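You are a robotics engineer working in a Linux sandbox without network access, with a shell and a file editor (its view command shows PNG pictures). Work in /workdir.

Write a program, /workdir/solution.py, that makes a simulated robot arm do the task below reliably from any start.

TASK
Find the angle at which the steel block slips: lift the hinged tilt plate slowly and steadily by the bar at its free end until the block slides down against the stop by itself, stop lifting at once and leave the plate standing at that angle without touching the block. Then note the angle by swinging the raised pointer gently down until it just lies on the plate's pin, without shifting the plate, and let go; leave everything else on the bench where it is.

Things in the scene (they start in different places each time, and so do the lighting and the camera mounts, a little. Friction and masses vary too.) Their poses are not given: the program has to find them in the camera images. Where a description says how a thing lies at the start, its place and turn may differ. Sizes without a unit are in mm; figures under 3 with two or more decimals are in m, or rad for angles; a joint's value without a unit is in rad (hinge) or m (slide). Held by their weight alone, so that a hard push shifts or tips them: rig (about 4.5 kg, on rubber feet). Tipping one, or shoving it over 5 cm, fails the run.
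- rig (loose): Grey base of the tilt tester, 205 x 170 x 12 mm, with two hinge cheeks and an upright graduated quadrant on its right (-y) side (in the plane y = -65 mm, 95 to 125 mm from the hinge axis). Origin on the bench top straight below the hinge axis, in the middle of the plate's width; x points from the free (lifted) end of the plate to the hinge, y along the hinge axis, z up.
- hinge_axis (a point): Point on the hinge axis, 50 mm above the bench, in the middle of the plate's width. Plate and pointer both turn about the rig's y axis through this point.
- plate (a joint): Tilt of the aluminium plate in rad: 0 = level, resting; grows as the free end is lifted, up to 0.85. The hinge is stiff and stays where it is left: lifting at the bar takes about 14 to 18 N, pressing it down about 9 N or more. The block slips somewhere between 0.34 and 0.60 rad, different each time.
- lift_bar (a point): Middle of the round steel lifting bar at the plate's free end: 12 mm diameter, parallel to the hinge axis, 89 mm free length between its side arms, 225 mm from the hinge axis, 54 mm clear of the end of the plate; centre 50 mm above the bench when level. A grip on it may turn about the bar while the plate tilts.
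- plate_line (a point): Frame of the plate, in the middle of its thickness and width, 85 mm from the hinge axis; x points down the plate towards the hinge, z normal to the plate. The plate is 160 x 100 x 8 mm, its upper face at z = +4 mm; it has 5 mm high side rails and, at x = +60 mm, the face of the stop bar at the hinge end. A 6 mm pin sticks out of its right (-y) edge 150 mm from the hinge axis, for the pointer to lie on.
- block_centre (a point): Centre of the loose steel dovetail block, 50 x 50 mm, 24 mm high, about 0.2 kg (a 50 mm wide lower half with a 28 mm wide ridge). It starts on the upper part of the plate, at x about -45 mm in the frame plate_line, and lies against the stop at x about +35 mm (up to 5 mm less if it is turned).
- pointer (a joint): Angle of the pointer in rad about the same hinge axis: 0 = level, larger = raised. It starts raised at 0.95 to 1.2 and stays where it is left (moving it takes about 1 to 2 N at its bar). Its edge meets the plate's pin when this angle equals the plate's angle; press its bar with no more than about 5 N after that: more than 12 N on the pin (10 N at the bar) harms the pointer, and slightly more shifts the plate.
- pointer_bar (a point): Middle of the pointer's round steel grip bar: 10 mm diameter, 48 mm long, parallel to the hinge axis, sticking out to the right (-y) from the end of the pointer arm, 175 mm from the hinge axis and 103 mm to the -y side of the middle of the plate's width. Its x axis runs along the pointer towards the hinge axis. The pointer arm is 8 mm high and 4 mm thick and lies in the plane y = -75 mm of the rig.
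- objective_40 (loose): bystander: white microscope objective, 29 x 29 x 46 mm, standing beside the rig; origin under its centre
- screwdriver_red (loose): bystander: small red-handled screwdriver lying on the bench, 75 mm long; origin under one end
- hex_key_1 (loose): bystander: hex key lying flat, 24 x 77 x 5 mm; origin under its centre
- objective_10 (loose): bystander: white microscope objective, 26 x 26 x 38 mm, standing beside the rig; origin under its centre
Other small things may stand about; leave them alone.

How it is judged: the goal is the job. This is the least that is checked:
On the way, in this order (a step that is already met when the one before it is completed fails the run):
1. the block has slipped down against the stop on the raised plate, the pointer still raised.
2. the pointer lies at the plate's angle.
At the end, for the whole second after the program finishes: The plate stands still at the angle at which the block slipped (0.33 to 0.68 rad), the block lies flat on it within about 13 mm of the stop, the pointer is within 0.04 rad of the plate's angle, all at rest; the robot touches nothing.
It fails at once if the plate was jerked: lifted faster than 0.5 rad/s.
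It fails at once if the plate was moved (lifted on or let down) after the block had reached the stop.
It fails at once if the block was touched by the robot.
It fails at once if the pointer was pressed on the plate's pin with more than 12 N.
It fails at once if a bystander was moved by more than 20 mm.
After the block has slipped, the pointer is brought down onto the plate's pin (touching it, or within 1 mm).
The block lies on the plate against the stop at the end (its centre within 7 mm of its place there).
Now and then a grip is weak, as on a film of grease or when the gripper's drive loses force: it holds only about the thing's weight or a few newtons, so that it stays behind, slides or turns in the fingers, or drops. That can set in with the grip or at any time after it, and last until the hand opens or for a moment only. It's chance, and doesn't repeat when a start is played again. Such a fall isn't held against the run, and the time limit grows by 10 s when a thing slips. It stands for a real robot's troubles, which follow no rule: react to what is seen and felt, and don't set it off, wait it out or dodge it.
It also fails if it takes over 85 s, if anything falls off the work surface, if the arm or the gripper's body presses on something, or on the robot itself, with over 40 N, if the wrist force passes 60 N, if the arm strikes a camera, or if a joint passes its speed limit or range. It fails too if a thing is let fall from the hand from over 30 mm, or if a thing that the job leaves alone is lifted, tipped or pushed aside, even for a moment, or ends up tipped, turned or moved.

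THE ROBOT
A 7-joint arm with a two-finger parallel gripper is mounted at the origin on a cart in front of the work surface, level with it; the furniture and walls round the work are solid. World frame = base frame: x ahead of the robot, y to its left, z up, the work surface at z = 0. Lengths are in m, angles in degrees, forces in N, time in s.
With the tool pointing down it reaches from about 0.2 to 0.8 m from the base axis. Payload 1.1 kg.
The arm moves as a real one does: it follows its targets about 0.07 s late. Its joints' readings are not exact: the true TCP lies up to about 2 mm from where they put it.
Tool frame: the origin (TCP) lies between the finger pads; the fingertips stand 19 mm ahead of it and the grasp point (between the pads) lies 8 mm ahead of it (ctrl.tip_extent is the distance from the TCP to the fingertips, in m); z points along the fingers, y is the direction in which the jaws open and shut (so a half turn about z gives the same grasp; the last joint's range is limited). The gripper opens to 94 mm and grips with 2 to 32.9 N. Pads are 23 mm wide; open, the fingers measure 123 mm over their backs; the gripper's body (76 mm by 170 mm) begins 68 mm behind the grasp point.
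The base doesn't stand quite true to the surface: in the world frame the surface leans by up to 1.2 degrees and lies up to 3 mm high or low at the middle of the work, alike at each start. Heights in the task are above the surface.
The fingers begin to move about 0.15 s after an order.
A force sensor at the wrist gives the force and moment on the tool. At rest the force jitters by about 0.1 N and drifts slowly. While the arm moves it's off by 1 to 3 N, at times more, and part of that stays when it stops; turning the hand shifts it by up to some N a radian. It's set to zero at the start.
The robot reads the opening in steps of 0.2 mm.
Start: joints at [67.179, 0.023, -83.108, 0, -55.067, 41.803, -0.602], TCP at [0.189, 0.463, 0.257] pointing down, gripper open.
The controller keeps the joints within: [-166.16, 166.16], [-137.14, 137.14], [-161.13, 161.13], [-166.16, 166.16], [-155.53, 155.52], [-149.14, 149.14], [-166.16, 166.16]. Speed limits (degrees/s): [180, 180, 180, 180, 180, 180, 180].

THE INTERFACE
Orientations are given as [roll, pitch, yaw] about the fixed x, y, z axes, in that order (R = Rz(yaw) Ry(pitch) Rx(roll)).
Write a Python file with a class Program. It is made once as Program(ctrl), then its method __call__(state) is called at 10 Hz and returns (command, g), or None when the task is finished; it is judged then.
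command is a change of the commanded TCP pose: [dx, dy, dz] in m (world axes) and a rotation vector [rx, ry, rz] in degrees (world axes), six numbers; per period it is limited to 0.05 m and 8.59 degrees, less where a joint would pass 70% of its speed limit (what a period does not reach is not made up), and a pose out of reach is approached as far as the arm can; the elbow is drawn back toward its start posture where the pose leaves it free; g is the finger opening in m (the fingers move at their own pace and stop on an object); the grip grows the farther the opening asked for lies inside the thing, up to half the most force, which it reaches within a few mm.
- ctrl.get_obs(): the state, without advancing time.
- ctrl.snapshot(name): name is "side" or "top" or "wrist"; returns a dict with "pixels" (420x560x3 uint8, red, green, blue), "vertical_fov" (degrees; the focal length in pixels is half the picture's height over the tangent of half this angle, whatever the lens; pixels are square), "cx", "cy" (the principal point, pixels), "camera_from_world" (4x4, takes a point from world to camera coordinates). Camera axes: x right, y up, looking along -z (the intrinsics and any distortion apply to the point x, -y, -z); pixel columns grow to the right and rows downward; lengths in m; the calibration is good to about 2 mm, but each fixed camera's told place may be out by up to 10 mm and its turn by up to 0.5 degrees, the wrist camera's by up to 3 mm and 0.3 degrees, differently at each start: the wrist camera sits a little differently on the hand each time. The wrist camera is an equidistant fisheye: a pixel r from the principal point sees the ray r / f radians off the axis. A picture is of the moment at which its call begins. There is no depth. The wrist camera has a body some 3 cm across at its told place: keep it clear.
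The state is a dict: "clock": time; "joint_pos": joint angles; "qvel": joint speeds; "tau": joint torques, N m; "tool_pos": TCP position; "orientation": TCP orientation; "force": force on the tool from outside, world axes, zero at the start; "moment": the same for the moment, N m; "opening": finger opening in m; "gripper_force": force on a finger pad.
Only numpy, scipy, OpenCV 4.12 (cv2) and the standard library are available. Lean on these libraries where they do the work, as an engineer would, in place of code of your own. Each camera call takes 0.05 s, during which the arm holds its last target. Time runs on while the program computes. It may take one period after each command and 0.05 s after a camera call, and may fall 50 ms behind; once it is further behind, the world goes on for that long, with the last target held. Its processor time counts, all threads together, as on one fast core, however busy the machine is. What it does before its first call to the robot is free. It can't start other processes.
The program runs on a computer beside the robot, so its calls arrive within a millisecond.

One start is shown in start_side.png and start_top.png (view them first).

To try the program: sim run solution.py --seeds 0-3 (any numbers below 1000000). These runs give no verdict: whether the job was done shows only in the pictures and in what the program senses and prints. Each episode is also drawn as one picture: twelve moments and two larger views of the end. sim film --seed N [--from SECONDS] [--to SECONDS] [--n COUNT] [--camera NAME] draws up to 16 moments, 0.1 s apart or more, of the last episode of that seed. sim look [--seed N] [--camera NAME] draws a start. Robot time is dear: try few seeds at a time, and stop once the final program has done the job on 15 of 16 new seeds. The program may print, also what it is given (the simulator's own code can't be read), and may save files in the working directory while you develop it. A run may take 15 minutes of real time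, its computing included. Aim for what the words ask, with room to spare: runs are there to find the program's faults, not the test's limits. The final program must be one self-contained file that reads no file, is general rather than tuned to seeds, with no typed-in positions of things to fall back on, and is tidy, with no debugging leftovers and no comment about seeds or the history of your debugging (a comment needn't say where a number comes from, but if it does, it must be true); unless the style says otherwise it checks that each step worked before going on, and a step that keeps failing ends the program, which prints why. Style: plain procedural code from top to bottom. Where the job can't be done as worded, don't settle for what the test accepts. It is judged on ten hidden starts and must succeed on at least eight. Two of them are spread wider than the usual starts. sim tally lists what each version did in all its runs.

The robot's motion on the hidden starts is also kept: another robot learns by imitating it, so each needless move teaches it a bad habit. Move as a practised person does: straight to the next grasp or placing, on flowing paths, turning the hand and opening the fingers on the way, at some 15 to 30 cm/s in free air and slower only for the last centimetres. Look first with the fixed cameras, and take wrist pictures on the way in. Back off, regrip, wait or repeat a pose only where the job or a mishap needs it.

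View /workdir/start_side.png

View /workdir/start_top.png

```bash
cd /workdir; ls -la; sim --help; sim run --help; sim look --help; sim film --help; nproc; python3 -c "import cv2,scipy,numpy;print(cv2.__version__,scipy.__version__,numpy.__version__)"
```

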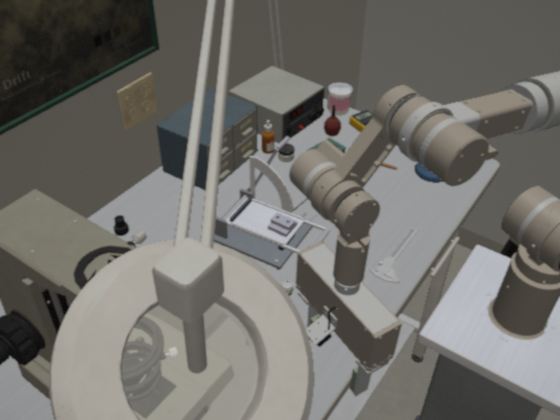

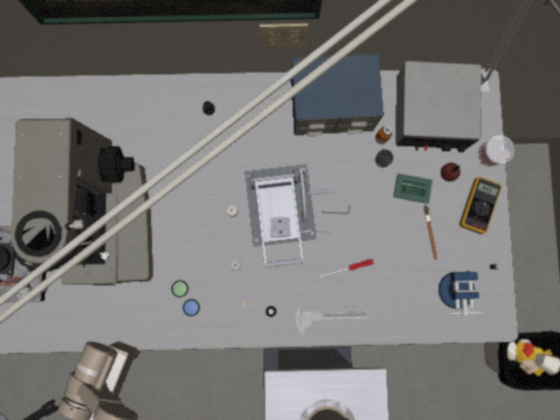

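```text
total 636
drwxr-xr-x  3 agent agent   4096 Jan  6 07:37 .
drwxr-xr-x 23 root  root    4096 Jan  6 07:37 ..
drwxr-xr-x  2 agent agent   4096 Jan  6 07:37 pics
-rw-r--r--  1 agent agent 281129 Jan  1  1970 start_side.png
-rw-r--r--  1 agent agent 355375 Jan  1  1970 start_top.png
usage: sim [-h] {run,look,film,tally} ...

positional arguments:
  {run,look,film,tally}

options:
  -h, --help            show this help message and exit
usage: sim run [-h] [--seeds SEEDS] [--film] program

positional arguments:
  program

options:
  -h, --help     show this help message and exit
  --seeds SEEDS
  --film
usage: sim look [-h] [--seed SEED] [--camera CAMERA]

options:
  -h, --help       show this help message and exit
  --seed SEED
  --camera CAMERA
usage: sim film [-h] [--seed SEED] [--from START] [--to STOP] [--n N]
                [--camera CAMERA]

options:
  -h, --help       show this help message and exit
  --seed SEED
  --from START
  --to STOP
  --n N
  --camera CAMERA
4
4.12.0 1.16.1 2.3.5
```

```bash
cd /workdir; for s in 0 1 2 3 4 5; do sim look --seed $s; done; sim look --seed 0 --camera wrist; ls pics; sim tally
```

```text
picture: /workdir/pics/look_1.png
picture: /workdir/pics/look_2.png
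picture: /workdir/pics/look_3.png
picture: /workdir/pics/look_4.png
picture: /workdir/pics/look_5.png
picture: /workdir/pics/look_6.png
picture: /workdir/pics/look_7.png
look_1.png
look_2.png
look_3.png
look_4.png
look_5.png
look_6.png
look_7.png
no runs yet
```

```bash
cd /workdir; python3 -c "
import cv2,numpy as np
I=[cv2.imread(f'pics/look_{i}.png') for i in range(1,8)]
print([i.shape for i in I])
cv2.imwrite('m.png',np.vstack([np.hstack(I[0:2]),np.hstack(I[2:4]),np.hstack(I[4:6])]))"
```

View /workdir/m.png

View /workdir/pics/look_7.png

```text
[(420, 560, 3), (420, 560, 3), (420, 560, 3), (420, 560, 3), (420, 560, 3), (420, 560, 3), (420, 560, 3)]
```

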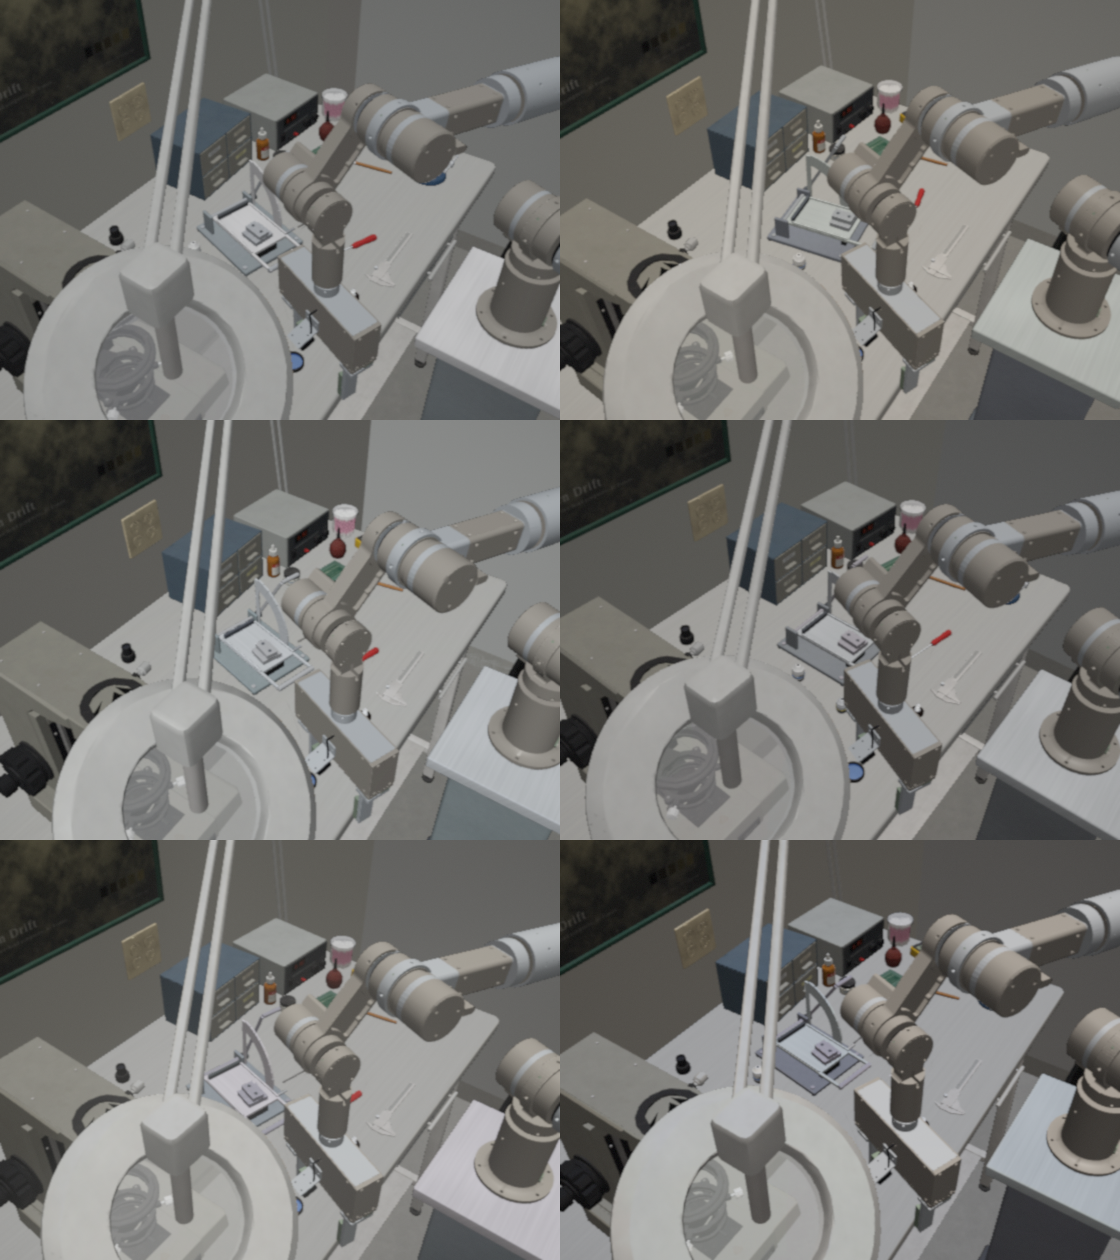

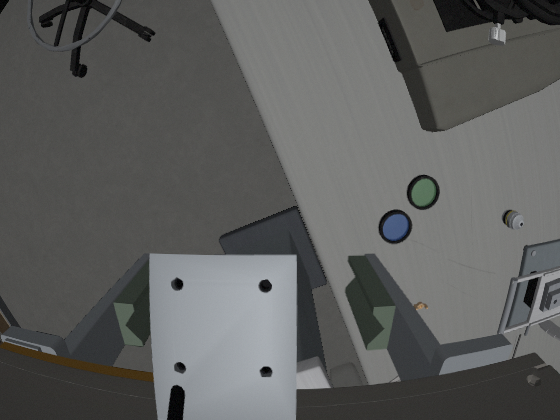

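```bash
cd /workdir; mkdir -p d; cat > probe0.py <<'E'
import numpy as np,pickle,time,os
class Program:
    def __init__(s,ctrl): s.c=ctrl
    def __call__(s,st):
        d={n:s.c.snapshot(n) for n in('top','side','wrist')}
        d['st']=st
        k=len([f for f in os.listdir('/workdir/d') if f.startswith('s0_')])
        pickle.dump(d,open(f'/workdir/d/s0_{k}.pkl','wb'))
        np.set_printoptions(precision=4,suppress=True)
        if k==0: print(st,s.c.tip_extent,[a for a in dir(s.c) if a[0]!='_'])
        for n in('top','side','wrist'):
            if k<2: print(n,{a:b for a,b in d[n].items() if a not in('pixels','camera_from_world')},'\n',np.linalg.inv(d[n]['camera_from_world']))
        return None
E
sim run probe0.py --seeds 0-1; ls d pics; for s in 0 1 2 3 4 5 6 7 8 9 10 11; do sim look --seed $s --camera top; done
```

```text
seed 0: ran (1.45 s)
  peaks (forces smoothed over 0.04 s; joint_speed as a share of its limit): {'wrist_N': 0.02, 'joint_speed': 0.0}
  printed:
    {'clock': 0.0, 'joint_pos': array([ 67.1787,   0.0564, -83.1655,   0.0056, -55.0797,  41.8007,
            -0.6003]), 'qvel': array([-0.1467, -0.0589, -0.1132, -0.0159,  0.0389,  0.1897,  0.0014]), 'tau': array([ -0.0502, -20.8   ,  15.7827,  -0.4502,   1.3052,   0.0192,
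             0.008 ]), 'tool_pos': array([0.1889, 0.4625, 0.2567]), 'orientation': array([ 179.9934,   -0.1022, -112.2203]), 'force': array([0., 0., 0.]), 'moment': array([-0.0025, -0.0016, -0.0038]), 'gripper_force': 0.0, 'opening': 0.09405} 0.019 ['PlanningError', 'get_obs', 'snapshot', 'tip_extent']
    top {'vertical_fov': 42.086102986763954, 'cx': 277.8229701927647, 'cy': 214.18882390418918} 
     [[-0.0002  0.9911 -0.1334  0.3755]
     [-0.9999 -0.0023 -0.0156  0.1076]
     [-0.0157  0.1333  0.9909  1.4452]
     [ 0.      0.      0.      1.    ]]
    side {'vertical_fov': 38.48089413660101, 'cx': 275.9513762769838, 'cy': 196.60357454137738} 
     [[-0.8206  0.3583 -0.4452 -0.0641]
     [-0.571  -0.5438  0.615   0.9182]
     [-0.0218  0.7589  0.6508  0.9989]
     [ 0.      0.      0.      1.    ]]
    wrist {'vertical_fov': 65.70646984690485, 'cx': 277.4538515418526, 'cy': 212.44328541098426} 
     [[ 0.9252  0.3639  0.1079  0.2275]
     [-0.3796  0.8878  0.2604  0.5274]
     [-0.001  -0.2819  0.9595  0.3908]
     [ 0.      0.      0.      1.    ]]
seed 1: ran (1.45 s)
  peaks (forces smoothed over 0.04 s; joint_speed as a share of its limit): {'wrist_N': 0.02, 'joint_speed': 0.0}
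  printed:
    top {'vertical_fov': 42.086102986763954, 'cx': 277.8229701927647, 'cy': 214.18882390418918} 
     [[-0.0191  0.9938 -0.1093  0.3703]
     [-0.9997 -0.0206 -0.0134  0.0986]
     [-0.0155  0.109   0.9939  1.4374]
     [ 0.      0.      0.      1.    ]]
    side {'vertical_fov': 38.48089413660101, 'cx': 275.9513762769838, 'cy': 196.60357454137738} 
     [[-0.832   0.3585 -0.4234 -0.0465]
     [-0.5546 -0.558   0.6173  0.9224]
     [-0.0149  0.7484  0.6631  1.0227]
     [ 0.      0.      0.      1.    ]]
    wrist {'vertical_fov': 65.70646984690485, 'cx': 277.4538515418526, 'cy': 212.44328541098426} 
     [[ 0.9252  0.3639  0.1079  0.2275]
     [-0.3796  0.8878  0.2604  0.5274]
     [-0.001  -0.2819  0.9595  0.3908]
     [ 0.      0.      0.      1.    ]]
2 run
d:
s0_0.pkl
s0_1.pkl

pics:
look_1.png
look_2.png
look_3.png
look_4.png
look_5.png
look_6.png
look_7.png
picture: /workdir/pics/look_8.png
picture: /workdir/pics/look_9.png
picture: /workdir/pics/look_10.png
picture: /workdir/pics/look_11.png
picture: /workdir/pics/look_12.png
picture: /workdir/pics/look_13.png
picture: /workdir/pics/look_14.png
picture: /workdir/pics/look_15.png
picture: /workdir/pics/look_16.png
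picture: /workdir/pics/look_17.png
picture: /workdir/pics/look_18.png
picture: /workdir/pics/look_19.png
```

```bash
cd /workdir; python3 -c "
import cv2,numpy as np
I=[cv2.resize(cv2.imread(f'pics/look_{i}.png')[110:330,180:400],None,fx=2,fy=2,interpolation=cv2.INTER_CUBIC) for i in range(8,20)]
cv2.imwrite('m.png',np.vstack([np.hstack(I[0:4]),np.hstack(I[4:8]),np.hstack(I[8:12])]))"
```

View /workdir/m.png

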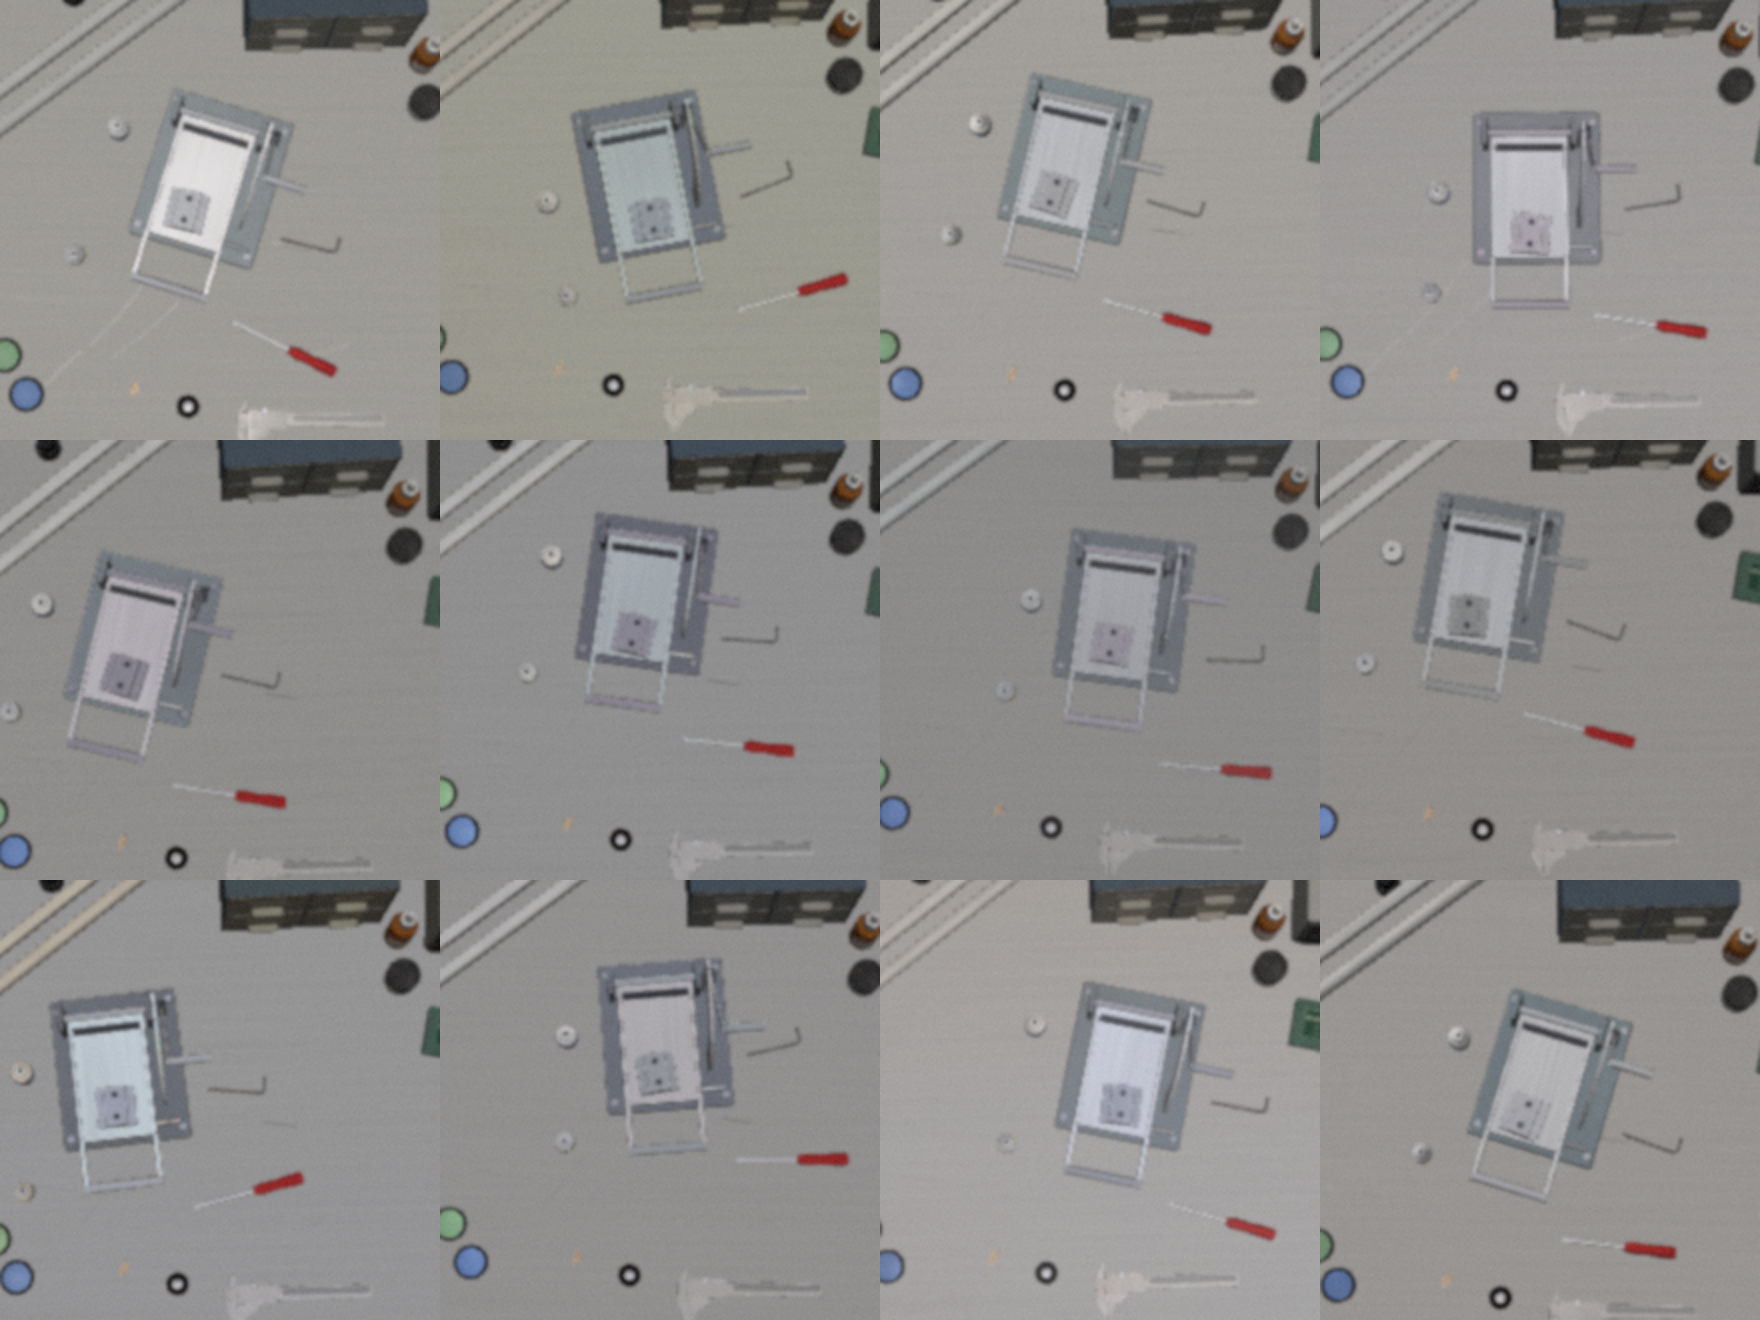

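```bash
cd /workdir; cat > u.py <<'E'
import numpy as np,cv2,pickle
from scipy.spatial.transform import Rotation as Rot
np.set_printoptions(precision=4,suppress=True,linewidth=160)
def proj(s,P,fish):
    T=s['camera_from_world'];q=(P@T[:3,:3].T+T[:3,3])*[1,-1,-1]
    f=210/np.tan(np.radians(s['vertical_fov'])/2)
    if fish:
        r=np.hypot(q[...,0],q[...,1])+1e-12;k=np.arctan2(r,q[...,2])/r
    else:k=1/q[...,2]
    return np.stack([s['cx']+f*k*q[...,0],s['cy']+f*k*q[...,1]],-1)
def ray(s,uv,fish):
    f=210/np.tan(np.radians(s['vertical_fov'])/2)
    x,y=(uv[0]-s['cx'])/f,(uv[1]-s['cy'])/f
    if fish:
        r=np.hypot(x,y);d=np.array([x/r*np.sin(r),y/r*np.sin(r),np.cos(r)])
    else:d=np.array([x,y,1])
    W=np.linalg.inv(s['camera_from_world']);return W[:3,3],W[:3,:3]@(d*[1,-1,-1])
def onz(s,uv,z,fish):
    o,d=ray(s,uv,fish);return o+d*(z-o[2])/d[2]
E
python3 -c "
from u import *
d=pickle.load(open('d/s0_0.pkl','rb'));e=pickle.load(open('d/s0_1.pkl','rb'))
print(onz(d['top'],(180+170/2,110+286/2),.05,0),onz(d['top'],(180+221/2,110+118/2),.05,0))
cv2.imwrite('m.png',cv2.resize(np.vstack([d['wrist']['pixels'][220:],e['wrist']['pixels'][220:]])[...,::-1],None,fx=3,fy=3,interpolation=cv2.INTER_CUBIC))"
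```

View /workdir/m.png

```text
[0.4632 0.1623 0.05  ] [0.6821 0.0965 0.05  ]
```

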